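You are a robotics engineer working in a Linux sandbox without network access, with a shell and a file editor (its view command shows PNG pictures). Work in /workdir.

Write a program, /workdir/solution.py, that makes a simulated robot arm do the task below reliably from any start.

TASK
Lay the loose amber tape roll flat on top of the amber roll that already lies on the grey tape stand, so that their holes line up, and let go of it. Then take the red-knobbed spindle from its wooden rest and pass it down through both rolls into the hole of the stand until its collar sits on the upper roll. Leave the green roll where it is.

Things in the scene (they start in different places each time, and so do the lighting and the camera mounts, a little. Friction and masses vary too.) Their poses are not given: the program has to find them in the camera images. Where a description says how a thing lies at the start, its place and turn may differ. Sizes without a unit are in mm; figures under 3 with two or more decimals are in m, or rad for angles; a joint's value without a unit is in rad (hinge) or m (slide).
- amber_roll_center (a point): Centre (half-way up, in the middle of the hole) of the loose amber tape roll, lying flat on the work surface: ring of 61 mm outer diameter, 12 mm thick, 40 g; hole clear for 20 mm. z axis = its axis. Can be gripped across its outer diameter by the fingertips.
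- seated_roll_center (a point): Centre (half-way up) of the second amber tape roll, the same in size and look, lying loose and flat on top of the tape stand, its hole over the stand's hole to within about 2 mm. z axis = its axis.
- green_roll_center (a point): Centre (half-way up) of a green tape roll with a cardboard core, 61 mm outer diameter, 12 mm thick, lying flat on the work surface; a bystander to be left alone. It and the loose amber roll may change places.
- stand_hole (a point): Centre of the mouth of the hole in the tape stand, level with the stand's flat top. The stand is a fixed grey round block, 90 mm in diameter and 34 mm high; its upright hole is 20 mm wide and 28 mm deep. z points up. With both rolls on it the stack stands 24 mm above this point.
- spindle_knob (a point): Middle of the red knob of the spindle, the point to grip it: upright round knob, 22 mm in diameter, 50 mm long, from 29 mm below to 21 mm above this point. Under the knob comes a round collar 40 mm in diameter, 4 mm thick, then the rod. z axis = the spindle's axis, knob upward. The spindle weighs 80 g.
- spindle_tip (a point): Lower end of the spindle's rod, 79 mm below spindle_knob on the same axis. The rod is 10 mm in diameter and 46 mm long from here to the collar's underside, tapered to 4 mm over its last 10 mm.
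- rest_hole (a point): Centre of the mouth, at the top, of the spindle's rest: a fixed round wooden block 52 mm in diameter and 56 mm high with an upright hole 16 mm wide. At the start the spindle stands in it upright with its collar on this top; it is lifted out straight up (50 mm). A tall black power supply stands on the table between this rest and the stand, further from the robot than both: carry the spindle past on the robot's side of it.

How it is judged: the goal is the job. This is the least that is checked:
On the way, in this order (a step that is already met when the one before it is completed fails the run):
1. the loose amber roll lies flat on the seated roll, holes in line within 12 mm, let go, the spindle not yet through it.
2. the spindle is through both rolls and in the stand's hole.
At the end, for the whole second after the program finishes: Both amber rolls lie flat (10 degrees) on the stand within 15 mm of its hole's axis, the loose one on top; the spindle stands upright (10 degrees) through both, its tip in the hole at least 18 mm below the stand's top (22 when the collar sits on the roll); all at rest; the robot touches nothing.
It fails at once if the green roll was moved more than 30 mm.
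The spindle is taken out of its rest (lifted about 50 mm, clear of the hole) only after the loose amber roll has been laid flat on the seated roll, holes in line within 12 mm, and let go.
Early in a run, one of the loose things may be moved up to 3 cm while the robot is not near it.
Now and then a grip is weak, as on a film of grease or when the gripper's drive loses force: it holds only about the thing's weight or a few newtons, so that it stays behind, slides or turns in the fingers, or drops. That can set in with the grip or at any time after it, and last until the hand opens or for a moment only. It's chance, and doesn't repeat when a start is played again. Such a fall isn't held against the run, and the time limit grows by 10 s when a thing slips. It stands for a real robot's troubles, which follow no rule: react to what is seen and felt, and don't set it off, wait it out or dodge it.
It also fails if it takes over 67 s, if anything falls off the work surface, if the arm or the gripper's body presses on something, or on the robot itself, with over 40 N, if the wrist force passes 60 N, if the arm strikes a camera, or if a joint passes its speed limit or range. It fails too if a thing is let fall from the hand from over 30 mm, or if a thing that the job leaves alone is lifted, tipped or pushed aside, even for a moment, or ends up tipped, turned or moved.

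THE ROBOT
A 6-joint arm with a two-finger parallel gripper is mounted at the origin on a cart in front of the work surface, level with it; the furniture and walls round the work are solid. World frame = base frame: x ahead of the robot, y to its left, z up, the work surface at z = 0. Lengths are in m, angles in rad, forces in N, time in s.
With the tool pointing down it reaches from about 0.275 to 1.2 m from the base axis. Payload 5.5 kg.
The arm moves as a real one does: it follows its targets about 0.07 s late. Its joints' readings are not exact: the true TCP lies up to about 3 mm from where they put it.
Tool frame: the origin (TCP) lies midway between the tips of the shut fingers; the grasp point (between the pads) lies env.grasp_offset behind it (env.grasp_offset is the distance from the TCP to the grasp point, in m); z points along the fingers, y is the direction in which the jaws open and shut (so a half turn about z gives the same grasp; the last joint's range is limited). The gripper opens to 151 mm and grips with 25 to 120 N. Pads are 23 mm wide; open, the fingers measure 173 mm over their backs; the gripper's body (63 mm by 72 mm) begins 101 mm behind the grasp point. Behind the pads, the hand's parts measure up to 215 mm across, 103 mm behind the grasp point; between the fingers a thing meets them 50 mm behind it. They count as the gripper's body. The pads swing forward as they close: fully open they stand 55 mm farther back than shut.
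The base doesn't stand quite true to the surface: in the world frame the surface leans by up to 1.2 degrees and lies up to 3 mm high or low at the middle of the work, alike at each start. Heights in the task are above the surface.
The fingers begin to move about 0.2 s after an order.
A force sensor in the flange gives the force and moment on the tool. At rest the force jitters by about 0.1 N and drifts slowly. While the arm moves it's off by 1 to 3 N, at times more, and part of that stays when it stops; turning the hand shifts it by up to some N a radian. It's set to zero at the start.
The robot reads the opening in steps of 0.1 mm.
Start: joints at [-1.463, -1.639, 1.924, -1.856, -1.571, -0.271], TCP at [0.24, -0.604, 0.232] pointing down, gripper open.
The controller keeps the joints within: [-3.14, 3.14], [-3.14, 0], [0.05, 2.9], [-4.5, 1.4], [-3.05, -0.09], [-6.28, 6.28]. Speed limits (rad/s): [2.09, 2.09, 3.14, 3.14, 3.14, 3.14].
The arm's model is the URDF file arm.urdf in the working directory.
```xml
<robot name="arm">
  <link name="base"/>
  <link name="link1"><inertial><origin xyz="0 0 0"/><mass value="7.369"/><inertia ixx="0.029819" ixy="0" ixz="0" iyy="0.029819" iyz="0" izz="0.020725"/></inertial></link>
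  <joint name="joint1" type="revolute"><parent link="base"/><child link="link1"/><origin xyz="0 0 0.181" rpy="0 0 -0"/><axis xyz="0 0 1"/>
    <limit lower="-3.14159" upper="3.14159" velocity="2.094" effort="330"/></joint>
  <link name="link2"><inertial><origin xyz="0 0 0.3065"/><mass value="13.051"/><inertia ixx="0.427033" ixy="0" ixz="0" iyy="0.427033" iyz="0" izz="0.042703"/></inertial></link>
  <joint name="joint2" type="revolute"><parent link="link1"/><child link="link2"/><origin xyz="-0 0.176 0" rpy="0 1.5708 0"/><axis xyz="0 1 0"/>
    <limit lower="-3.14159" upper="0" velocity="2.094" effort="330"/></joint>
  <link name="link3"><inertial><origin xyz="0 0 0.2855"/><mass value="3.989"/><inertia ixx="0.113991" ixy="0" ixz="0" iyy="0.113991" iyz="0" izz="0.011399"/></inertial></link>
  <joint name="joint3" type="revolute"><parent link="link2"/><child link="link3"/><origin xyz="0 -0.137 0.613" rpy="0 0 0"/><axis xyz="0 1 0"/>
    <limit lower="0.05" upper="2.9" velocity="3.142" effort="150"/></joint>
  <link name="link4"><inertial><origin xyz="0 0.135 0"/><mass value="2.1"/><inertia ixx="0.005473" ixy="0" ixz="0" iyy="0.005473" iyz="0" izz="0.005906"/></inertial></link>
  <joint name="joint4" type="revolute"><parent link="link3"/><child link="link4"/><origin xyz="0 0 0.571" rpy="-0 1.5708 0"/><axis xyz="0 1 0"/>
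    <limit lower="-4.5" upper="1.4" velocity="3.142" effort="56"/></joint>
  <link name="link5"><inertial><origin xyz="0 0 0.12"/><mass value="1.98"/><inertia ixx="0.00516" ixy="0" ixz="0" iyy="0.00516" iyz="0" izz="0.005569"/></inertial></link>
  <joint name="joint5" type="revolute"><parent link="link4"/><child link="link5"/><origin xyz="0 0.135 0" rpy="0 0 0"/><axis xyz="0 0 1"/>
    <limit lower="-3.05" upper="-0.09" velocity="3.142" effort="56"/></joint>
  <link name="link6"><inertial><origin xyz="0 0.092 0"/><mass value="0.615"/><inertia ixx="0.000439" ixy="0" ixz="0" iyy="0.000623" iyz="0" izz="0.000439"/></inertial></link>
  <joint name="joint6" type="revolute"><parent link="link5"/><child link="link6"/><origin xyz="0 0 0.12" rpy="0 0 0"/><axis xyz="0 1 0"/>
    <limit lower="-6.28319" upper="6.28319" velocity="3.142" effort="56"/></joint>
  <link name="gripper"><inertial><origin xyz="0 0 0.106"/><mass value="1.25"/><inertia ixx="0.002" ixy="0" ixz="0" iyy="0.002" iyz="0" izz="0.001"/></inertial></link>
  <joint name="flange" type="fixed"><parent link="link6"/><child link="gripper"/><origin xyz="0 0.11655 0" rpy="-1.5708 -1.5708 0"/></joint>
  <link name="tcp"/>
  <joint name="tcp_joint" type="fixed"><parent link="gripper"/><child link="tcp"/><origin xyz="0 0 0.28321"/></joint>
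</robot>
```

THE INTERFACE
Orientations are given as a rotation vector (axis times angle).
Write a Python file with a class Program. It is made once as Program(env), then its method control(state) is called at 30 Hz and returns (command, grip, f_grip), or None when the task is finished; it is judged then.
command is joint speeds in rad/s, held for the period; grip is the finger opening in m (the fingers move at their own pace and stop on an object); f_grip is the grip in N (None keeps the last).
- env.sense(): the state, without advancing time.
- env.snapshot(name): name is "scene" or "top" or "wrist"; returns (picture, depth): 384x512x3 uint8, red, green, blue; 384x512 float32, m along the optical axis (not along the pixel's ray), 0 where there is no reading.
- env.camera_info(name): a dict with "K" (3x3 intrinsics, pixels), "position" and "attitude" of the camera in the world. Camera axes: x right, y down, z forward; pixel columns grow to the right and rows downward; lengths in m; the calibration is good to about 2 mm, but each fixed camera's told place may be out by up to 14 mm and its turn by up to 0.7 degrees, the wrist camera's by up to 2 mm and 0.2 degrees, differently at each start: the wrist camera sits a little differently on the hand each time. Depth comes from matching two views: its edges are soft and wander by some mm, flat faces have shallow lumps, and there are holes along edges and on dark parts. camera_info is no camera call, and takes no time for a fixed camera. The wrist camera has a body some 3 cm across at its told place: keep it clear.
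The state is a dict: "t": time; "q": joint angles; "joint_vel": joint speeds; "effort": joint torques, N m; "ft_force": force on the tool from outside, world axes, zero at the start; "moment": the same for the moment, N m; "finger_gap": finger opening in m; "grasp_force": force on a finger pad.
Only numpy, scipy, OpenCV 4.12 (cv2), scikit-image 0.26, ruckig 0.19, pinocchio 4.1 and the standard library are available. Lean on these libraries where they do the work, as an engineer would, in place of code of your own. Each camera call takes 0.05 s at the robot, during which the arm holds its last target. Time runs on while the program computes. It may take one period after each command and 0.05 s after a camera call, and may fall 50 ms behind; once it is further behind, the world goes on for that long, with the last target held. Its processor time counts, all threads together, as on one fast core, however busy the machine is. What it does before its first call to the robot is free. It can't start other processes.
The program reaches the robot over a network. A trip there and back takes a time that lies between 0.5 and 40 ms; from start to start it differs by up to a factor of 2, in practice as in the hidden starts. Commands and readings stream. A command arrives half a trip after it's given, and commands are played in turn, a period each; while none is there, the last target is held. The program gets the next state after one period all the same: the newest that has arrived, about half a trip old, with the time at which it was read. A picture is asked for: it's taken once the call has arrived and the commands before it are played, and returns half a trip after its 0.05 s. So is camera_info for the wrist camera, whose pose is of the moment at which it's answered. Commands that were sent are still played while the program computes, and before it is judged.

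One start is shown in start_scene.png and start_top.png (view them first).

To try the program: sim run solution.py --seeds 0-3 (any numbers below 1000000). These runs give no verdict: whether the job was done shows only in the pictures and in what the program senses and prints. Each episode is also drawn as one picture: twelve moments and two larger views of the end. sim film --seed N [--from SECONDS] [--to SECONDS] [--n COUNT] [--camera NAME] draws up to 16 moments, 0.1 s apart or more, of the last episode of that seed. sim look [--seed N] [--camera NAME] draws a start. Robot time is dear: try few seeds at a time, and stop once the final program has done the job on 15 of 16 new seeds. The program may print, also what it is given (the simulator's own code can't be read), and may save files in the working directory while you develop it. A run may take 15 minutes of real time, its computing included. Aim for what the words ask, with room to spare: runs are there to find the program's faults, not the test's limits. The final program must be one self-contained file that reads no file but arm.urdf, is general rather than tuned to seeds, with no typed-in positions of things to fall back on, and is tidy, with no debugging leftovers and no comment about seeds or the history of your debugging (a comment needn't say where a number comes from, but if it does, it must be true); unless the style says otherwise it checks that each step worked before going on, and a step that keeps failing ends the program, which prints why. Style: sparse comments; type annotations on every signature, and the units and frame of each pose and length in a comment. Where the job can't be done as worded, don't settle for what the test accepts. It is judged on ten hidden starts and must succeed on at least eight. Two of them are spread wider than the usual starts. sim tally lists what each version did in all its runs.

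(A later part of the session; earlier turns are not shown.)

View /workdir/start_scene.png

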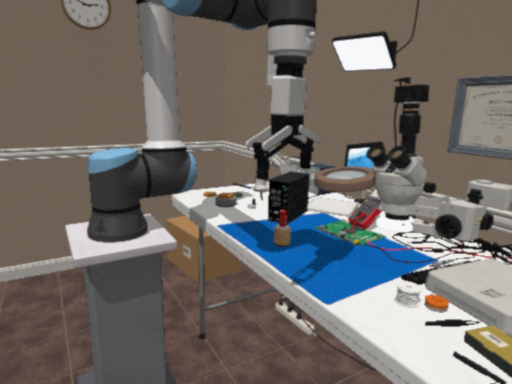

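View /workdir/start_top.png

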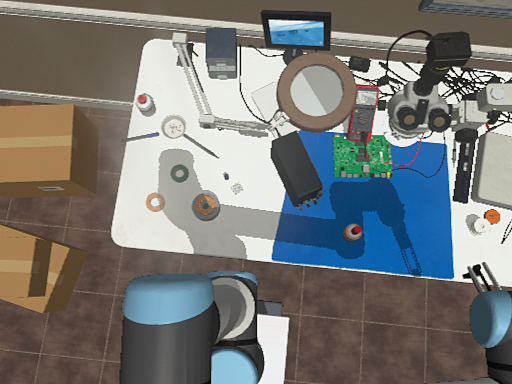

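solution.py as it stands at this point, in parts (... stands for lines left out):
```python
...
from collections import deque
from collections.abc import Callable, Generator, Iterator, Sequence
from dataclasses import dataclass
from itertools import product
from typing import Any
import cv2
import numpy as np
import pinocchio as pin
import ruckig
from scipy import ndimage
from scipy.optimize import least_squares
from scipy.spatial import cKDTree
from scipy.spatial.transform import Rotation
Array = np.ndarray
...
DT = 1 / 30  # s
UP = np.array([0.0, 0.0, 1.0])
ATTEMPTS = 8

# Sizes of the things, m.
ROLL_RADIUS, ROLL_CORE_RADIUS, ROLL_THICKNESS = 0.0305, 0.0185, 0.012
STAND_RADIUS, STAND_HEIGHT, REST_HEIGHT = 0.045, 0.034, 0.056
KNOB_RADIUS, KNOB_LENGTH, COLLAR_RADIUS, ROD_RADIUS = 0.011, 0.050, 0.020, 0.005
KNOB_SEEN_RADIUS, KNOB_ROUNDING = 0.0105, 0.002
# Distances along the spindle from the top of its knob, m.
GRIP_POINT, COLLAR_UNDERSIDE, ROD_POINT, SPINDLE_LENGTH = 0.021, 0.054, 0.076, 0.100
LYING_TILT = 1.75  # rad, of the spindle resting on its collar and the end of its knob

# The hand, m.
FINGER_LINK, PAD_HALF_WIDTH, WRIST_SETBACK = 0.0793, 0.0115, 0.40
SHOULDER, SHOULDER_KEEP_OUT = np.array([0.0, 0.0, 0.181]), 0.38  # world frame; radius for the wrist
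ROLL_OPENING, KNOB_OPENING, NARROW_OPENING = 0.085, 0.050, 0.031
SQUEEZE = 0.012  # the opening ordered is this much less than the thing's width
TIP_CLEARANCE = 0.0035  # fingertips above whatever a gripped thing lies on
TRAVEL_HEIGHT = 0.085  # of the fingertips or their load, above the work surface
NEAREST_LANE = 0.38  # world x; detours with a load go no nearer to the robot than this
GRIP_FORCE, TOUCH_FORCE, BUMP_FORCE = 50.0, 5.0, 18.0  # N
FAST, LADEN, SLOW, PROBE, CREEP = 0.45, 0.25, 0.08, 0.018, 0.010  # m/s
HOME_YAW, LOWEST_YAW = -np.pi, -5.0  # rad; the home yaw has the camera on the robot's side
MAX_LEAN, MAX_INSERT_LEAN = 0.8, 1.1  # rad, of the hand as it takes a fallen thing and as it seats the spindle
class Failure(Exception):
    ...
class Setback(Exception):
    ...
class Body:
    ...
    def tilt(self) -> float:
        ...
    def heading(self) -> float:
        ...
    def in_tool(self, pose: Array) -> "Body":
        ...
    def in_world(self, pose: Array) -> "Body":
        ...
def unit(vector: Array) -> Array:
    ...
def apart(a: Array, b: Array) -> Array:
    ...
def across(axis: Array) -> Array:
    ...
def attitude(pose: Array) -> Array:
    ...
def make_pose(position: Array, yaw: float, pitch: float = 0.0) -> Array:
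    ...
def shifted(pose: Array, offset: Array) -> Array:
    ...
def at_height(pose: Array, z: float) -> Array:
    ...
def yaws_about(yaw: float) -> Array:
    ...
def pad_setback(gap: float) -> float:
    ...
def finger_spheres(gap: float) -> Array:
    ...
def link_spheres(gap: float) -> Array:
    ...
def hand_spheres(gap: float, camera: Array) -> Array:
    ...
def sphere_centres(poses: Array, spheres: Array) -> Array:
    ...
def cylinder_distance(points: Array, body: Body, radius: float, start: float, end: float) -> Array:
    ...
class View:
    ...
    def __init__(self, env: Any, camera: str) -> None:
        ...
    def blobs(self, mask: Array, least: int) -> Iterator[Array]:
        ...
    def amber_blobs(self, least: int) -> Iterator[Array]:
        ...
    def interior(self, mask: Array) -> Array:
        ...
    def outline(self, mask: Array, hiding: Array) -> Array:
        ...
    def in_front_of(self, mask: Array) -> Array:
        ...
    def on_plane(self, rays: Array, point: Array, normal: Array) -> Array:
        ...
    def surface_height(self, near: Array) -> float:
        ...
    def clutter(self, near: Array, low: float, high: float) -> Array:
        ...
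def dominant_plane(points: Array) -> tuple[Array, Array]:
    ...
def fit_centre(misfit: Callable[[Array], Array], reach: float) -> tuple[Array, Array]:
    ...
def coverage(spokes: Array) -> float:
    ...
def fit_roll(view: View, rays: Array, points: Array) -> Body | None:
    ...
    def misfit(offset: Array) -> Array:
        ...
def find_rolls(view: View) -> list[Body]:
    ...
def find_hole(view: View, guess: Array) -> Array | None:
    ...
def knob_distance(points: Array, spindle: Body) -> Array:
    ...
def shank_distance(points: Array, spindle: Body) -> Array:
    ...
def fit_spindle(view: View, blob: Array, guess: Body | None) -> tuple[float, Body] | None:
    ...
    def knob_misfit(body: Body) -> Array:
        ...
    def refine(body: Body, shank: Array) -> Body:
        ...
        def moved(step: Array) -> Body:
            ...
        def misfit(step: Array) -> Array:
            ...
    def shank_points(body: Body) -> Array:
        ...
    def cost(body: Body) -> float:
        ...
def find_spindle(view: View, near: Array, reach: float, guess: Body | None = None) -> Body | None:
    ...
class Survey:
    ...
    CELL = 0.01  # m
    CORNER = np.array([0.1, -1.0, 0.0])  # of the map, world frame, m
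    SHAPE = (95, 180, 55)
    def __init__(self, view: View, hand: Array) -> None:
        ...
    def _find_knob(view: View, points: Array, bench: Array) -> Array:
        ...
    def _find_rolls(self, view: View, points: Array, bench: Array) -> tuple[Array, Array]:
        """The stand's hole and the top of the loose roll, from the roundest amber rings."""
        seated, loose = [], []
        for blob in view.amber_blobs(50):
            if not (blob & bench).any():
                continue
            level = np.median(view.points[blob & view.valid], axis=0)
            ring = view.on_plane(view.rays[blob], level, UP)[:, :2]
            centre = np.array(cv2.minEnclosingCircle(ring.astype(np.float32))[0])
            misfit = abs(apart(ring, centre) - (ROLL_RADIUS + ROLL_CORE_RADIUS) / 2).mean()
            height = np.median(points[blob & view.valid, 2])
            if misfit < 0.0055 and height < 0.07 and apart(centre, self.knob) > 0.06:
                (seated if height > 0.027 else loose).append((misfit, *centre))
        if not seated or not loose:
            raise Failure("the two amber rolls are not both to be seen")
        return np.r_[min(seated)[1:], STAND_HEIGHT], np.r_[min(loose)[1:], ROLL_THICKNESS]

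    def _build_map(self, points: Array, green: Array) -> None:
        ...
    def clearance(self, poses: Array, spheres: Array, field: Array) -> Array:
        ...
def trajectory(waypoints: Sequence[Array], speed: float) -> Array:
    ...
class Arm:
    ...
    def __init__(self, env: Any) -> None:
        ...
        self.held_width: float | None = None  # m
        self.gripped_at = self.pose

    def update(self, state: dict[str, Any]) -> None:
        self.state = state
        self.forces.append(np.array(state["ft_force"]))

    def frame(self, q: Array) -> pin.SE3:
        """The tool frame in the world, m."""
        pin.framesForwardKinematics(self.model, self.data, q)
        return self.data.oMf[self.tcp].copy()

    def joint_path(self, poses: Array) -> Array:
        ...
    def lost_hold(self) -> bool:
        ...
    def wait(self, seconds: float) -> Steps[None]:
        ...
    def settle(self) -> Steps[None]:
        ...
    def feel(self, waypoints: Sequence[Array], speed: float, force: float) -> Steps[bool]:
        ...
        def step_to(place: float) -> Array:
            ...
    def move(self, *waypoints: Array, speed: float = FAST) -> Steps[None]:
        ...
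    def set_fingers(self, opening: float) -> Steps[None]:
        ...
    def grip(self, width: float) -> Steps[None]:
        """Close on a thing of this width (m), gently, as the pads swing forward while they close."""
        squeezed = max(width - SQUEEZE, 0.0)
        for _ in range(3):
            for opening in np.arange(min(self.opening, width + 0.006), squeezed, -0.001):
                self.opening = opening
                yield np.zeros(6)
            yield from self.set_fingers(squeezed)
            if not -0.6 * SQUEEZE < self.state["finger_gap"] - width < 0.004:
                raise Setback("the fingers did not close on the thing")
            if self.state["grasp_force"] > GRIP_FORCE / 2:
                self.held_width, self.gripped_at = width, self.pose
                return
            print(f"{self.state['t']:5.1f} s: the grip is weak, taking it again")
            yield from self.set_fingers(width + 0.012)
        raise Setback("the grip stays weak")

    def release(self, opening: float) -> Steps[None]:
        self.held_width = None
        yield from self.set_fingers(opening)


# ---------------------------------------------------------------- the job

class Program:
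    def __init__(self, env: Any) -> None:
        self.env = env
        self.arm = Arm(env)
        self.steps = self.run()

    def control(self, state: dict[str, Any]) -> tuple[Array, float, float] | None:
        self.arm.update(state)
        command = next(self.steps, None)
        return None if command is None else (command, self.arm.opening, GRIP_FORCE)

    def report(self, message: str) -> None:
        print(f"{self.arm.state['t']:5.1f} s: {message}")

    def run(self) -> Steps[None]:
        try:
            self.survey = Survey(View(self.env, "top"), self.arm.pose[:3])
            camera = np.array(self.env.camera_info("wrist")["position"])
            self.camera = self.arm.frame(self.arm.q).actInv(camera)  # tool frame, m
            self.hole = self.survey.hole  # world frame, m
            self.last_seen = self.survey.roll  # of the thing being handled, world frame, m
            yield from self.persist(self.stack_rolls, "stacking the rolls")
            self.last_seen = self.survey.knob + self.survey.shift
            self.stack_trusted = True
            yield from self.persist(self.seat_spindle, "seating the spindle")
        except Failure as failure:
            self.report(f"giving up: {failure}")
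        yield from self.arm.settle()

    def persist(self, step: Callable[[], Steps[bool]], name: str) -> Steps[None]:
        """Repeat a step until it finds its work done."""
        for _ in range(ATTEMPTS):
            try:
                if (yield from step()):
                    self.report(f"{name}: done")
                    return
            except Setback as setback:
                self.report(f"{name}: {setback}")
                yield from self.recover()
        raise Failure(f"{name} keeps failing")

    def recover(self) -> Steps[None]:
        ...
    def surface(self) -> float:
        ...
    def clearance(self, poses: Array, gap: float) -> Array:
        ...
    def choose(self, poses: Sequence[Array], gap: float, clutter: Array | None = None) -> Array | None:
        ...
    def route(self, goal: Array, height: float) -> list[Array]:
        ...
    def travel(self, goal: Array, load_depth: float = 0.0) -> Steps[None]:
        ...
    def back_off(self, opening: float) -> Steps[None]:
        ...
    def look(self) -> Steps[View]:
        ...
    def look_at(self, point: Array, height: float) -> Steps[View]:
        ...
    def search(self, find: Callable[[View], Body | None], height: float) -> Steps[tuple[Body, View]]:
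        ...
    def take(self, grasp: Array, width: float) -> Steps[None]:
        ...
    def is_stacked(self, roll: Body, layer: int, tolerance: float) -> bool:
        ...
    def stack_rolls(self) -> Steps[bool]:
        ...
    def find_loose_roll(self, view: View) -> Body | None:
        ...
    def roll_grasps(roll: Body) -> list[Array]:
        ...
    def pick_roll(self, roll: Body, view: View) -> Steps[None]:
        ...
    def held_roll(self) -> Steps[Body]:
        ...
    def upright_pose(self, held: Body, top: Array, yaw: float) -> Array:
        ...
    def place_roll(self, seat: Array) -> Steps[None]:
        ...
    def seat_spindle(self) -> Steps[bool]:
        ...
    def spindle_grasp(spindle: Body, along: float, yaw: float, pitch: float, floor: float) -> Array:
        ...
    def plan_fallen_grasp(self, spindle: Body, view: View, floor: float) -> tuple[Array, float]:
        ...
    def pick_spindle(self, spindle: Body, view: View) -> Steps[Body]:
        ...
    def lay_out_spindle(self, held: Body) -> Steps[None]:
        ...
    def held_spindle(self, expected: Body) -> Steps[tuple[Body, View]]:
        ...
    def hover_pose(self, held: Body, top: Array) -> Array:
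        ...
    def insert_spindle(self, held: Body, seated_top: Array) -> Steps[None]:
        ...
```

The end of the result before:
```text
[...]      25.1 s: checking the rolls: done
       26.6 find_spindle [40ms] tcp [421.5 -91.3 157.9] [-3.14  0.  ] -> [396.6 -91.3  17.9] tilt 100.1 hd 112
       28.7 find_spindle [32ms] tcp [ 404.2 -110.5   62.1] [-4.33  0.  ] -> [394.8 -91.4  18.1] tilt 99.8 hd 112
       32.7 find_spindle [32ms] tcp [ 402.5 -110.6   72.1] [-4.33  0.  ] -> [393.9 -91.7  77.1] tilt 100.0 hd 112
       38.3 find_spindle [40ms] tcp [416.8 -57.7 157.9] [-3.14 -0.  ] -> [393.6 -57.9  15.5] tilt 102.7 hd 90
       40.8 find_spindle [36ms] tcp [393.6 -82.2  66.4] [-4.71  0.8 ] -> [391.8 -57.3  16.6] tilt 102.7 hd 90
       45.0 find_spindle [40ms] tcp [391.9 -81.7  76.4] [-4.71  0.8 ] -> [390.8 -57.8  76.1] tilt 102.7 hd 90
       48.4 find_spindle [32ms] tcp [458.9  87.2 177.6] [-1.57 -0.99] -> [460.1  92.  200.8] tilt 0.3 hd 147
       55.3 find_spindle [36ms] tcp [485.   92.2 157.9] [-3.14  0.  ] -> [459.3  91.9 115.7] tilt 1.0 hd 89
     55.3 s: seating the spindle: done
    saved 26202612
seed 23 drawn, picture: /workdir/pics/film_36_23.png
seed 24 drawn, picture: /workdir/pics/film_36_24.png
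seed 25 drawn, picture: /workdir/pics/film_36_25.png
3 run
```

```bash
cd /workdir; python - <<'E'
s=open('solution.py').read()
def rep(a,b,n=1):
    global s
    assert s.count(a)==n,(a,s.count(a)); s=s.replace(a,b)
rep('''        if not seated or not loose:
            raise Failure("the two amber rolls are not both to be seen")
        return np.r_[min(seated)[1:], STAND_HEIGHT], np.r_[min(loose)[1:], ROLL_THICKNESS]''','''        if not seated:
            raise Failure("the stand with its roll is not to be seen")
        # If the loose roll is hidden from above, the wrist camera's search starts at the stand.
        return np.r_[min(seated)[1:], STAND_HEIGHT], np.r_[min(loose or seated)[1:], ROLL_THICKNESS]''')
rep('''    def report(self, message: str) -> None:
        print(f"{self.arm.state['t']:5.1f} s: {message}")

''','')
s=s.replace("self.report(","self.arm.report(")
rep('''print(f"{self.state['t']:5.1f} s: the grip is weak, taking it again")''','''self.report("the grip is weak, taking it again")''')
rep('''    def frame(self''','''    def report(self, message: str) -> None:
        print(f"{self.state['t']:5.1f} s: {message}")

    def frame(self''')
rep('''class Program:
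''','''class Program:
    survey: Survey
    camera: Array  # the wrist camera's place in the tool frame, m
    hole: Array  # mouth of the stand's hole, world frame, m
    stand_yaw: float  # of the hand when the hole was measured, rad
    stack_top: Array  # of the upper roll once laid, world frame, m
    stack_trusted: bool  # no grip has gone wrong since the stack was checked
    last_seen: Array  # of the thing being handled, world frame, m

''')
rep("actInv(camera)  # tool frame, m","actInv(camera)")
rep('''            self.hole = self.survey.hole  # world frame, m
            self.last_seen = self.survey.roll  # of the thing being handled, world frame, m
''','''            self.hole, self.last_seen = self.survey.hole, self.survey.roll
''')
rep("GRIP_POINT, COLLAR_UNDERSIDE, ROD_POINT","GRIP_POINT, COLLAR_UNDERSIDE, ROD_POINT")
open('solution.py','w').write(s)
E
awk 'length>120{print FILENAME": "FNR": "length}' solution.py; wc -l solution.py; sed -n '1,56p;395,470p;560,1000p' solution.py
```

```text
1050 solution.py
"""Stack the loose amber tape roll on the seated one, then pin both with the spindle.

Lengths are in m, angles in rad, forces in N and vectors in the world frame unless noted.
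A pose is the TCP's [x, y, z, yaw, pitch] in the world frame. At zero pitch the tool points
down and yaw is the heading of tool x, the camera's side; pitch leans the hand to that side.
"""
from collections import deque
from collections.abc import Callable, Generator, Iterator, Sequence
from dataclasses import dataclass
from itertools import product
from typing import Any

import cv2
import numpy as np
import pinocchio as pin
import ruckig
from scipy import ndimage
from scipy.optimize import least_squares
from scipy.spatial import cKDTree
from scipy.spatial.transform import Rotation

Array = np.ndarray
type Steps[T] = Generator[Array, None, T]  # yields joint speeds, rad/s

DT = 1 / 30  # s
UP = np.array([0.0, 0.0, 1.0])
ATTEMPTS = 8

# Sizes of the things, m.
ROLL_RADIUS, ROLL_CORE_RADIUS, ROLL_THICKNESS = 0.0305, 0.0185, 0.012
STAND_RADIUS, STAND_HEIGHT, REST_HEIGHT = 0.045, 0.034, 0.056
KNOB_RADIUS, KNOB_LENGTH, COLLAR_RADIUS, ROD_RADIUS = 0.011, 0.050, 0.020, 0.005
KNOB_SEEN_RADIUS, KNOB_ROUNDING = 0.0105, 0.002
# Distances along the spindle from the top of its knob, m.
GRIP_POINT, COLLAR_UNDERSIDE, ROD_POINT, SPINDLE_LENGTH = 0.021, 0.054, 0.076, 0.100
LYING_TILT = 1.75  # rad, of the spindle resting on its collar and the end of its knob

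# The hand, m.
FINGER_LINK, PAD_HALF_WIDTH, WRIST_SETBACK = 0.0793, 0.0115, 0.40
SHOULDER, SHOULDER_KEEP_OUT = np.array([0.0, 0.0, 0.181]), 0.38  # world frame; radius for the wrist
ROLL_OPENING, KNOB_OPENING, NARROW_OPENING = 0.085, 0.050, 0.031
SQUEEZE = 0.012  # the opening ordered is this much less than the thing's width
TIP_CLEARANCE = 0.0035  # fingertips above whatever a gripped thing lies on
TRAVEL_HEIGHT = 0.085  # of the fingertips or their load, above the work surface
NEAREST_LANE = 0.38  # world x; detours with a load go no nearer to the robot than this

GRIP_FORCE, TOUCH_FORCE, BUMP_FORCE = 50.0, 5.0, 18.0  # N
FAST, LADEN, SLOW, PROBE, CREEP = 0.45, 0.25, 0.08, 0.018, 0.010  # m/s
HOME_YAW, LOWEST_YAW = -np.pi, -5.0  # rad; the home yaw has the camera on the robot's side
MAX_LEAN, MAX_INSERT_LEAN = 0.8, 1.1  # rad, of the hand as it takes a fallen thing and as it seats the spindle


class Failure(Exception):
    """The job cannot be finished."""


    shank = shank_points(body)
    body = refine(body, shank[::len(shank) // 120 + 1])
    if cost(body) > 0.001 or len(shank) < 30:
        return None
    return cost(body), body


def find_spindle(view: View, near: Array, reach: float, guess: Body | None = None) -> Body | None:
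    """The spindle in a wrist picture, if its knob is within reach (m) of a world point."""
    red = view.red & (~view.valid | (apart(view.points, near) < reach))
    joined = cv2.morphologyEx(red.view(np.uint8), cv2.MORPH_CLOSE, np.ones((5, 5), np.uint8)).view(bool)
    fits = [fit for blob in view.blobs(joined, 150) if (fit := fit_spindle(view, blob, guess))]
    return min(fits, key=lambda fit: fit[0])[1] if fits else None


class Survey:
    """Rough places of the things and a map of the obstacles, from the top camera."""

    CELL = 0.01  # m
    CORNER = np.array([0.1, -1.0, 0.0])  # of the map, world frame, m
    SHAPE = (95, 180, 55)

    def __init__(self, view: View, hand: Array) -> None:
        """hand is the TCP's world position (m) in the picture."""
        x, z = view.points[..., 0], view.points[..., 2]
        bench = view.valid & (x > 0.28) & (z > -0.05) & (z < 0.6) & (apart(view.points, hand) > 0.17)
        centre, normal = dominant_plane(view.points[bench & (z < 0.05)][::7].astype(float))
        points = view.points.copy()
        points[..., 2] = (view.points - centre) @ normal
        self.knob = self._find_knob(view, points, bench)
        self.hole, self.roll = self._find_rolls(view, points, bench)
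        self.shift = np.zeros(3)  # from the top camera's world to the wrist camera's, m
        self.doubt = 0.02  # m, until the shift is known
        self._build_map(points[bench], view.green[bench])

    @staticmethod
    def _find_knob(view: View, points: Array, bench: Array) -> Array:
        """Top of the red thing of the right height that has the most wood under it."""
        wood = view.wood & bench & (points[..., 2] > 0.015) & (points[..., 2] < REST_HEIGHT + 0.03)
        tops = [np.median(points[blob & bench], axis=0) for blob in view.blobs(view.red & bench, 12)]
        support = [view.saturation[wood] @ (apart(points[wood], top) < 0.035).astype(float) * (0.06 < top[2] < 0.14)
                   for top in tops]
        if max(support, default=0) < 300:
            raise Failure("the spindle is not to be seen in its rest")
        return np.r_[tops[int(np.argmax(support))][:2], REST_HEIGHT + COLLAR_UNDERSIDE]

    def _find_rolls(self, view: View, points: Array, bench: Array) -> tuple[Array, Array]:
        """The stand's hole and the top of the loose roll, from the roundest amber rings."""
        seated, loose = [], []
        for blob in view.amber_blobs(50):
            if not (blob & bench).any():
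                continue
            level = np.median(view.points[blob & view.valid], axis=0)
            ring = view.on_plane(view.rays[blob], level, UP)[:, :2]
            centre = np.array(cv2.minEnclosingCircle(ring.astype(np.float32))[0])
            misfit = abs(apart(ring, centre) - (ROLL_RADIUS + ROLL_CORE_RADIUS) / 2).mean()
            height = np.median(points[blob & view.valid, 2])
            if misfit < 0.0055 and height < 0.07 and apart(centre, self.knob) > 0.06:
                (seated if height > 0.027 else loose).append((misfit, *centre))
        if not seated:
            raise Failure("the stand with its roll is not to be seen")
        # If the loose roll is hidden from above, the wrist camera's search starts at the stand.
        return np.r_[min(seated)[1:], STAND_HEIGHT], np.r_[min(loose or seated)[1:], ROLL_THICKNESS]

    def _build_map(self, points: Array, green: Array) -> None:
        at_rest = apart(points, self.knob) < 0.04
        points[at_rest, 2] = np.minimum(points[at_rest, 2], REST_HEIGHT)
        points[apart(points, self.hole) < ROLL_RADIUS, 2] = STAND_HEIGHT + 2 * ROLL_THICKNESS
        cells = np.rint((points - self.CORNER) / self.CELL).astype(int)[:, :2]
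        inside = ((cells >= 0) & (cells < self.SHAPE[:2])).all(1)
        heights = np.full(self.SHAPE[:2], -1.0)
        np.maximum.at(heights, tuple(cells[inside].T), points[inside, 2])
        levels = np.arange(self.SHAPE[2]) * self.CELL
        self.to_any, self.to_tall = (
            ndimage.distance_transform_edt((levels > heights[..., None]) | (heights[..., None] < least), self.CELL)
            for least in (0.03, TRAVEL_HEIGHT - 0.01))
                break

    def feel(self, waypoints: Sequence[Array], speed: float, force: float) -> Steps[bool]:
        """Move through poses. On meeting the force, ease back along the path and return True."""
        poses = trajectory([self.pose, *waypoints], speed)
        path = np.hstack([self.joint_path(poses), poses])
        usage = abs(np.diff(path[:, :6], axis=0)) / DT / self.model.velocityLimit
        rate = 0.8 / usage.max(initial=0.8)
        last, index, braking = len(path) - 1, 0.0, 0.0
        before = np.mean(self.forces, axis=0)

        def step_to(place: float) -> Array:
            whole, part = divmod(place, 1)
            row = (1 - part) * path[int(whole)] + part * path[min(int(whole) + 1, last)]
            command, self.q, self.pose = (row[:6] - self.q) / DT, row[:6], row[6:]
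            return command

        while index < last and rate > 0:
            index = min(index + rate, last)
            yield step_to(index)
            now = self.forces[-1]
            if np.linalg.norm(now - before) > force and np.linalg.norm(now) > np.linalg.norm(before):
                for share in (0.5, 1, 1, 1, 0.5):
                    index = max(index - share * rate, 0)
                    yield step_to(index)
                return True
            if self.lost_hold and not braking:
                braking = rate / 8
            rate -= braking
        if self.lost_hold:
            raise Setback("the thing slipped out of the fingers")
        return False

    def move(self, *waypoints: Array, speed: float = FAST) -> Steps[None]:
        if (yield from self.feel(waypoints, speed, BUMP_FORCE)):
            raise Setback("the hand met something on its way")

    def set_fingers(self, opening: float) -> Steps[None]:
        """Order an opening (m) and wait until the fingers reach it or stop on something."""
        self.opening = opening
        gaps: deque[float] = deque(maxlen=4)
        for tick in range(45):
            gaps.append(self.state["finger_gap"])
            if abs(gaps[-1] - opening) < 0.001 or (tick > 10 and max(gaps) - min(gaps) < 0.0003):
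                break
            yield np.zeros(6)

    def grip(self, width: float) -> Steps[None]:
        """Close on a thing of this width (m), gently, as the pads swing forward while they close."""
        squeezed = max(width - SQUEEZE, 0.0)
        for _ in range(3):
            for opening in np.arange(min(self.opening, width + 0.006), squeezed, -0.001):
                self.opening = opening
                yield np.zeros(6)
            yield from self.set_fingers(squeezed)
            if not -0.6 * SQUEEZE < self.state["finger_gap"] - width < 0.004:
                raise Setback("the fingers did not close on the thing")
            if self.state["grasp_force"] > GRIP_FORCE / 2:
                self.held_width, self.gripped_at = width, self.pose
                return
            self.report("the grip is weak, taking it again")
            yield from self.set_fingers(width + 0.012)
        raise Setback("the grip stays weak")

    def release(self, opening: float) -> Steps[None]:
        self.held_width = None
        yield from self.set_fingers(opening)


# ---------------------------------------------------------------- the job

class Program:
    survey: Survey
    camera: Array  # the wrist camera's place in the tool frame, m
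    hole: Array  # mouth of the stand's hole, world frame, m
    stand_yaw: float  # of the hand when the hole was measured, rad
    stack_top: Array  # of the upper roll once laid, world frame, m
    stack_trusted: bool  # no grip has gone wrong since the stack was checked
    last_seen: Array  # of the thing being handled, world frame, m

    def __init__(self, env: Any) -> None:
        self.env = env
        self.arm = Arm(env)
        self.steps = self.run()

    def control(self, state: dict[str, Any]) -> tuple[Array, float, float] | None:
        self.arm.update(state)
        command = next(self.steps, None)
        return None if command is None else (command, self.arm.opening, GRIP_FORCE)

    def run(self) -> Steps[None]:
        try:
            self.survey = Survey(View(self.env, "top"), self.arm.pose[:3])
            camera = np.array(self.env.camera_info("wrist")["position"])
            self.camera = self.arm.frame(self.arm.q).actInv(camera)
            self.hole, self.last_seen = self.survey.hole, self.survey.roll
            yield from self.persist(self.stack_rolls, "stacking the rolls")
            self.last_seen = self.survey.knob + self.survey.shift
            self.stack_trusted = True
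            yield from self.persist(self.seat_spindle, "seating the spindle")
        except Failure as failure:
            self.arm.report(f"giving up: {failure}")
        yield from self.arm.settle()

    def persist(self, step: Callable[[], Steps[bool]], name: str) -> Steps[None]:
        """Repeat a step until it finds its work done."""
        for _ in range(ATTEMPTS):
            try:
                if (yield from step()):
                    self.arm.report(f"{name}: done")
                    return
            except Setback as setback:
                self.arm.report(f"{name}: {setback}")
                yield from self.recover()
        raise Failure(f"{name} keeps failing")

    def recover(self) -> Steps[None]:
        """Empty the hand; what it still holds goes back to where it was taken from."""
        arm = self.arm
        yield from arm.settle()
        if arm.held_width is not None:
            try:
                if not arm.lost_hold:
                    if apart(arm.pose, arm.gripped_at) > 0.002:
                        yield from self.travel(at_height(arm.gripped_at, arm.pose[2]))
                    yield from arm.feel([arm.gripped_at], PROBE, TOUCH_FORCE)
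            except Setback as setback:
                if not arm.lost_hold:
                    raise Failure(f"the thing in the hand cannot be put back: {setback}") from setback
            self.last_seen, self.stack_trusted = arm.pose[:3], False
        yield from arm.release(max(arm.opening, min(arm.state["finger_gap"] + 0.012, ROLL_OPENING)))

    @property
    def surface(self) -> float:
        """World z (m) of the work surface at the stand."""
        return self.hole[2] - STAND_HEIGHT

    # Getting about.

    def clearance(self, poses: Array, gap: float) -> Array:
        """For each pose, the room (m) between the hand at this opening and the obstacles or the base."""
        wrist = poses[:, :3] - WRIST_SETBACK * attitude(poses)[..., 2]
        return np.min([self.survey.clearance(poses, hand_spheres(gap, self.camera), self.survey.to_any),
                       self.survey.clearance(poses, finger_spheres(gap), self.survey.to_tall),
                       np.linalg.norm(wrist - SHOULDER, axis=1) - SHOULDER_KEEP_OUT], axis=0)

    def choose(self, poses: Sequence[Array], gap: float, clutter: Array | None = None) -> Array | None:
        """The first of the poses with ample room, else the roomiest; None if all collide."""
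        if not poses:
            return None
        candidates = np.array(poses)
        room = np.minimum(self.clearance(candidates, gap), 0.03)
        if clutter is not None and len(clutter):
            spheres = np.vstack([finger_spheres(gap), link_spheres(gap)])
            distance = cKDTree(clutter).query(sphere_centres(candidates, spheres), distance_upper_bound=0.05)[0]
            room = np.minimum(room, 1.5 * (distance - spheres[:, 3]).min(1))
        return candidates[room.argmax()] if room.max() > 0 else None

    def route(self, goal: Array, height: float) -> list[Array]:
        """Waypoints to a pose: up to a world height (m), across on the robot's side of tall things, down."""
        start = self.arm.pose
        gap = max(self.arm.opening, self.arm.state["finger_gap"])
        best, most_room = [], 0.005
        for lift in (0.0, 0.06, 0.14):
            z = max(height, start[2], goal[2]) + lift
            a, b = at_height(start, z), at_height(goal, z)
            end_room = self.clearance(np.array([a, b]), gap)
            options = [[a, b]]
            for lane, (enter, leave) in product(np.arange(max(a[0], b[0]), NEAREST_LANE, -0.015),
< truncated lines 303-315 >
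... return [*best, goal]

    def travel(self, goal: Array, load_depth: float = 0.0) -> Steps[None]:
        """Go to a pose with a load that hangs so far (m) below the TCP."""
        yield from self.arm.move(*self.route(goal, self.surface + TRAVEL_HEIGHT + load_depth),
                                 speed=FAST if self.arm.held_width is None else LADEN)

    def back_off(self, opening: float) -> Steps[None]:
        """Rise clear of low things before taking up another opening, m."""
        if abs(opening - self.arm.opening) > 0.001 and self.arm.pose[2] < self.surface + 0.06:
            yield from self.arm.move(at_height(self.arm.pose, self.surface + TRAVEL_HEIGHT))
        self.arm.opening = opening

    def look(self) -> Steps[View]:
        yield from self.arm.settle()
        return View(self.env, "wrist")

    def look_at(self, point: Array, height: float) -> Steps[View]:
        """Take a wrist picture of a world point with the TCP at least so far (m) above the surface."""
        poses = [make_pose(np.r_[point[:2] - back * np.array([np.cos(yaw), np.sin(yaw)]), self.surface + z], yaw)
                 for z in (height, height + 0.07, height + 0.14) for yaw in yaws_about(HOME_YAW) for back in (0.025, 0)]
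        pose = self.choose(poses, self.arm.opening)
        if pose is None:
            raise Setback("there is no room to look from")
        yield from self.travel(pose)
        return (yield from self.look())

    def search(self, find: Callable[[View], Body | None], height: float) -> Steps[tuple[Body, View]]:
        """Find a thing at or round where it was last seen, and measure it at rest from close above."""
        spot = self.last_seen
        for offset in ((0, 0), (0, 0), (0, 0.18), (0, -0.18), (0.12, 0)):
            view = yield from self.look_at(spot + np.r_[offset, 0], height)
            body = find(view)
            if body is not None:
                break
            height = 0.22
        else:
            raise Failure("the thing to be handled is nowhere to be seen")
        for _ in range(10):
            self.last_seen = body.top
            if apart(body.top, spot) < 0.004:
                return body, view
            spot = body.top
            if apart(spot, self.arm.pose) > 0.06 or height > 0.2:
                height = 0.15
                view = yield from self.look_at(spot, height)
            else:
                yield from self.arm.wait(0.1)
                view = yield from self.look()
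            body = find(view) or body
        raise Setback("the thing does not come to rest")

    def take(self, grasp: Array, width: float) -> Steps[None]:
        """Feel the way into a grasp pose and close on a thing of this width, m."""
        if (yield from self.arm.feel([grasp], PROBE, 1.5 * TOUCH_FORCE)):
            raise Setback("the hand met something as it reached in")
        yield from self.arm.grip(width)

    # The rolls.

    def is_stacked(self, roll: Body, layer: int, tolerance: float) -> bool:
        """Whether a roll lies flat as the given layer on the stand, within a tolerance (m) of its axis."""
        return (abs(roll.top[2] - self.hole[2] - layer * ROLL_THICKNESS) < 0.004 and roll.tilt < 0.1
                and apart(roll.top, self.hole) < tolerance)

    def stack_rolls(self) -> Steps[bool]:
        yield from self.back_off(ROLL_OPENING)
        view = yield from self.look_at(self.hole, 0.115)
        hole = find_hole(view, self.hole)
        if hole is None:
            raise Setback("the stand is not where it was expected")
        self.hole, self.stand_yaw = hole, self.arm.pose[3]
        self.survey.shift, self.survey.doubt = hole - self.survey.hole, 0.0
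        rolls = find_rolls(view)
        upper = next((roll for roll in rolls if apart(roll.top, hole) < STAND_RADIUS), None)
        if upper is None:
            raise Setback("no roll is to be seen on the stand")
        if self.is_stacked(upper, 2, 0.004):
            self.stack_top = upper.top
            return True
        if self.is_stacked(upper, 1, 0.006):
            seat = np.r_[(hole[:2] + upper.top[:2]) / 2, upper.top[2]]
            self.last_seen = next((roll.top for roll in rolls if roll is not upper), self.last_seen)
            roll, view = yield from self.search(self.find_loose_roll, 0.095)
        else:
            layer = 1 if upper.top[2] < hole[2] + 1.4 * ROLL_THICKNESS else 2
            roll, seat = upper, hole + (layer - 1) * ROLL_THICKNESS * UP
        yield from self.pick_roll(roll, view)
        yield from self.place_roll(seat)
        return False

    def find_loose_roll(self, view: View) -> Body | None:
        return next((roll for roll in find_rolls(view) if not self.is_stacked(roll, 1, 0.015)), None)

    @staticmethod
    def roll_grasps(roll: Body) -> list[Array]:
        """Fingertip grasps across a roll, best first: the jaws should close in the roll's plane."""
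        yaws = yaws_about(HOME_YAW)
        if roll.tilt > 0:
            yaws = np.r_[roll.heading, roll.heading + np.pi, yaws]
        ranked = []
        for yaw, share in product(yaws, (1.0, 0.5, 0.0)):
            forward, sideways, _ = Rotation.from_euler("z", -yaw).apply(roll.axis)
            lean = np.arctan2(forward, roll.axis[2])
            pose = make_pose(roll.top - ROLL_THICKNESS / 2 * roll.axis, yaw, share * np.clip(lean, -MAX_LEAN, MAX_LEAN))
            depth = ROLL_THICKNESS / 2 - TIP_CLEARANCE + ROLL_RADIUS * abs(sideways) + pad_setback(2 * ROLL_RADIUS)
            if abs(sideways) < 0.3 and abs(lean - pose[4]) < 0.6:
                cost = 10 * abs(sideways) + 3 * abs(lean - pose[4]) + 0.3 * abs(pose[3] - HOME_YAW)
                ranked.append((cost, shifted(pose, depth * attitude(pose)[:, 2])))
        return [pose for _, pose in sorted(ranked, key=lambda pair: pair[0])]

    def pick_roll(self, roll: Body, view: View) -> Steps[None]:
        arm = self.arm
        if roll.tilt < 0.07:
            roll = Body(roll.top, UP)
        lowest = roll.top[2] - ROLL_THICKNESS - ROLL_RADIUS * np.sin(roll.tilt)
        clutter = view.clutter(roll.top, max(view.surface_height(roll.top), lowest) + 0.004, arm.pose[2] - 0.005)
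        clutter = clutter[cylinder_distance(clutter, roll, ROLL_RADIUS, 0, 3 * ROLL_THICKNESS) > 0.005]
        for opening in (ROLL_OPENING, 2 * ROLL_RADIUS + 0.01):
            grasp = self.choose(self.roll_grasps(roll), opening, clutter)
            if grasp is not None:
                break
        else:
            raise Setback("there is no room for the fingers beside the roll")
        arm.opening = opening
        yield from self.travel(shifted(grasp, -(0.022 + 0.5 * ROLL_RADIUS * roll.tilt) * attitude(grasp)[:, 2]))
        shifts = [seen.top - roll.top for seen in find_rolls((yield from self.look()))]
        shift = min(shifts, key=np.linalg.norm, default=np.zeros(3))
        if 0.006 < np.linalg.norm(shift) < 0.045:
            raise Setback("the roll has moved")
        yield from self.take(grasp, 2 * ROLL_RADIUS)
        yield from arm.move(at_height(grasp, max(self.surface + TRAVEL_HEIGHT, grasp[2] + 0.02)), speed=0.2)

    def held_roll(self) -> Steps[Body]:
        """The roll in the fingers, in the tool frame."""
        for _ in range(3):
            view = yield from self.look()
            for roll in find_rolls(view):
                if np.linalg.norm(roll.top - self.arm.pose[:3]) < 0.028:
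                    return roll.in_tool(self.arm.pose)
        raise Setback("the roll is not to be seen in the fingers")

    def upright_pose(self, held: Body, top: Array, yaw: float) -> Array:
        """The pose that stands a held thing (tool frame) upright with its top at a world point, m."""
        pitch = -np.arctan2(held.axis[0], -held.axis[2])
        pose = make_pose(top, yaw, pitch if abs(pitch) > 0.05 else 0.0)
        return shifted(pose, -attitude(pose) @ held.top)

    def place_roll(self, seat: Array) -> Steps[None]:
        """Lay the held roll with the centre of its underside at a world point, m."""
        arm = self.arm
        yield from self.travel(make_pose(np.r_[seat[:2], self.surface + TRAVEL_HEIGHT], self.stand_yaw))
        held = yield from self.held_roll()
        droop = ROLL_RADIUS * abs(held.axis[1])
        pose = self.upright_pose(held, seat + (ROLL_THICKNESS + droop) * UP, self.stand_yaw)
        yield from arm.move(shifted(pose, 0.015 * UP), shifted(pose, 0.004 * UP), speed=SLOW)
        yield from arm.settle()
        yield from arm.feel([shifted(pose, -0.0015 * UP)], CREEP, TOUCH_FORCE)
        yield from arm.release(ROLL_OPENING)

    # The spindle.

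    def seat_spindle(self) -> Steps[bool]:
        yield from self.back_off(KNOB_OPENING)
        spindle, view = yield from self.search(lambda view: find_spindle(view, self.arm.pose, 0.25), 0.155)
        seated_top = self.hole + (2 * ROLL_THICKNESS + COLLAR_UNDERSIDE) * UP
        if apart(spindle.top, seated_top) < 0.01 and abs(spindle.top[2] - seated_top[2]) < 0.0035:
            return True
        if not self.stack_trusted and spindle.top[2] < self.hole[2] + 0.02:
            # The falling spindle may have knocked the rolls.
            self.last_seen = self.hole
            yield from self.persist(self.stack_rolls, "checking the rolls")
            self.last_seen, self.stack_trusted = spindle.top, True
            return False
        held = yield from self.pick_spindle(spindle, view)
        if self.arm.held_width < 2 * KNOB_RADIUS or -held.axis[2] < np.cos(MAX_INSERT_LEAN):
            yield from self.lay_out_spindle(held)
        else:
            yield from self.insert_spindle(held, seated_top)
        return False

    @staticmethod
    def spindle_grasp(spindle: Body, along: float, yaw: float, pitch: float, floor: float) -> Array:
        """A deep grasp so far (m) from the knob's end, clear of the collar and of a floor (world z, m)."""
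        pose = make_pose(spindle.top - along * spindle.axis, yaw, pitch)
        approach = attitude(pose)[:, 2]
        cosine = float(np.clip(-approach @ spindle.axis, 0.1, 1))
        to_collar = (abs(KNOB_LENGTH - along) - 0.006 - PAD_HALF_WIDTH * np.sqrt(1 - cosine**2)) / cosine
        to_floor = (pose[2] - floor - TIP_CLEARANCE - PAD_HALF_WIDTH * abs(np.sin(pitch))) / np.cos(pitch)
        return shifted(pose, min(to_collar, to_floor, 0.008 + 0.015 * cosine) * approach)

    def plan_fallen_grasp(self, spindle: Body, view: View, floor: float) -> tuple[Array, float]:
        """A grasp pose and the width (m) gripped: leaning over the knob if there is room, else from above."""
        clutter = view.clutter(spindle.top, floor + 0.005, self.arm.pose[2] - 0.005)
        clutter = clutter[np.minimum(knob_distance(clutter, spindle), shank_distance(clutter, spindle)) > 0.005]
        # Soft depth edges hang a skirt of false points under the spindle.
        sideways = (clutter - spindle.top) @ unit(np.cross(UP, spindle.axis))
        below = clutter[:, 2] < spindle.top[2] + 0.01
        clutter = clutter[~below | (abs(sideways) > KNOB_RADIUS + 0.004)]
        on_knob = (GRIP_POINT, GRIP_POINT / 2)
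        for pitch, alongs, radius in ((min(spindle.tilt, MAX_LEAN), on_knob, KNOB_RADIUS),
                                      (0.0, on_knob, KNOB_RADIUS), (0.0, (ROD_POINT,), ROD_RADIUS)):
            poses = [self.spindle_grasp(spindle, along, spindle.heading, pitch, floor) for along in alongs]
            grasp = self.choose(poses, NARROW_OPENING + 2 * (radius - KNOB_RADIUS), clutter)
            if grasp is not None:
                return grasp, 2 * radius
        raise Setback("there is no room for the fingers beside the spindle")

    def pick_spindle(self, spindle: Body, view: View) -> Steps[Body]:
        """Take the spindle up, standing or fallen, and return it in the tool frame."""
        arm = self.arm
        floor = view.surface_height(spindle.top)
        standing = spindle.tilt < 0.12 or spindle.top[2] - floor > SPINDLE_LENGTH + 0.004
        if standing:
            spindle, width = Body(spindle.top, UP), 2 * KNOB_RADIUS
            grasp = self.choose([self.spindle_grasp(spindle, GRIP_POINT, yaw, 0.0, floor)
                                 for yaw in yaws_about(HOME_YAW)], KNOB_OPENING)
            if grasp is None:
                raise Setback("there is no room for the hand over the spindle")
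        else:
            grasp, width = self.plan_fallen_grasp(spindle, view, floor)
            arm.opening = NARROW_OPENING + width - 2 * KNOB_RADIUS
        way_out = spindle.axis if spindle.tilt < MAX_LEAN else UP
        yield from self.travel(shifted(grasp, 0.05 * way_out))
        seen = None if standing else find_spindle((yield from self.look()), grasp, 0.12, spindle)
        if seen is not None:
            shift = seen.top - spindle.top + (spindle.top - grasp[:3]) @ spindle.axis * (spindle.axis - seen.axis)
            if np.linalg.norm(shift) > 0.012:
                raise Setback("the spindle has moved")
            spindle, grasp = seen, shifted(grasp, shift * [1, 1, 0])
        yield from arm.move(shifted(grasp, (0.012 if standing else 0.028) * way_out), speed=SLOW)
        yield from self.take(grasp, width)
        yield from arm.move(shifted(grasp, 0.06 * way_out), speed=0.12)
        gripped = spindle.in_tool(grasp)
        if width < 2 * KNOB_RADIUS:
            return gripped
        held, _ = yield from self.held_spindle(gripped)
        if standing and np.linalg.norm(held.top - gripped.top) > 0.005 and held.in_world(arm.pose).tilt < 0.06:
            raise Setback("the spindle slides in the fingers")
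        return held

    def lay_out_spindle(self, held: Body) -> Steps[None]:
        """Lay the spindle (tool frame) down where the hand has room to lean over its knob."""
        arm = self.arm
        # Small things escape the map, so the uncluttered front of the bench is preferred.
        spots = self.survey.bare_spots + self.survey.shift
        spots = spots[np.argsort(apart(spots, arm.pose) + 2 * spots[:, 0])][::3]
        headings = sorted((-np.pi / 2, -3 * np.pi / 2), key=lambda heading: abs(heading - arm.pose[3]))
        sites = [make_pose(np.r_[spot[0], spot[1] + 0.03 * np.sin(heading), self.surface + 0.012], heading, MAX_LEAN)
                 for spot in spots for heading in headings]
        site = self.choose(sites, KNOB_OPENING)
        if site is None:
            raise Setback("there is no room to lay the spindle out")
        down = make_pose(np.zeros(3), site[3], LYING_TILT - np.arctan2(held.axis[0], -held.axis[2]))
        lying = held.in_world(down)
        down = shifted(down, site[:3] - lying.top + GRIP_POINT * lying.axis)
        down = at_height(down, max(down[2], self.surface + PAD_HALF_WIDTH * abs(np.sin(down[4]))))
        yield from self.travel(shifted(down, 0.014 * UP), COLLAR_RADIUS)
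        yield from arm.settle()
        yield from arm.feel([shifted(down, -0.01 * UP)], PROBE, TOUCH_FORCE)
```

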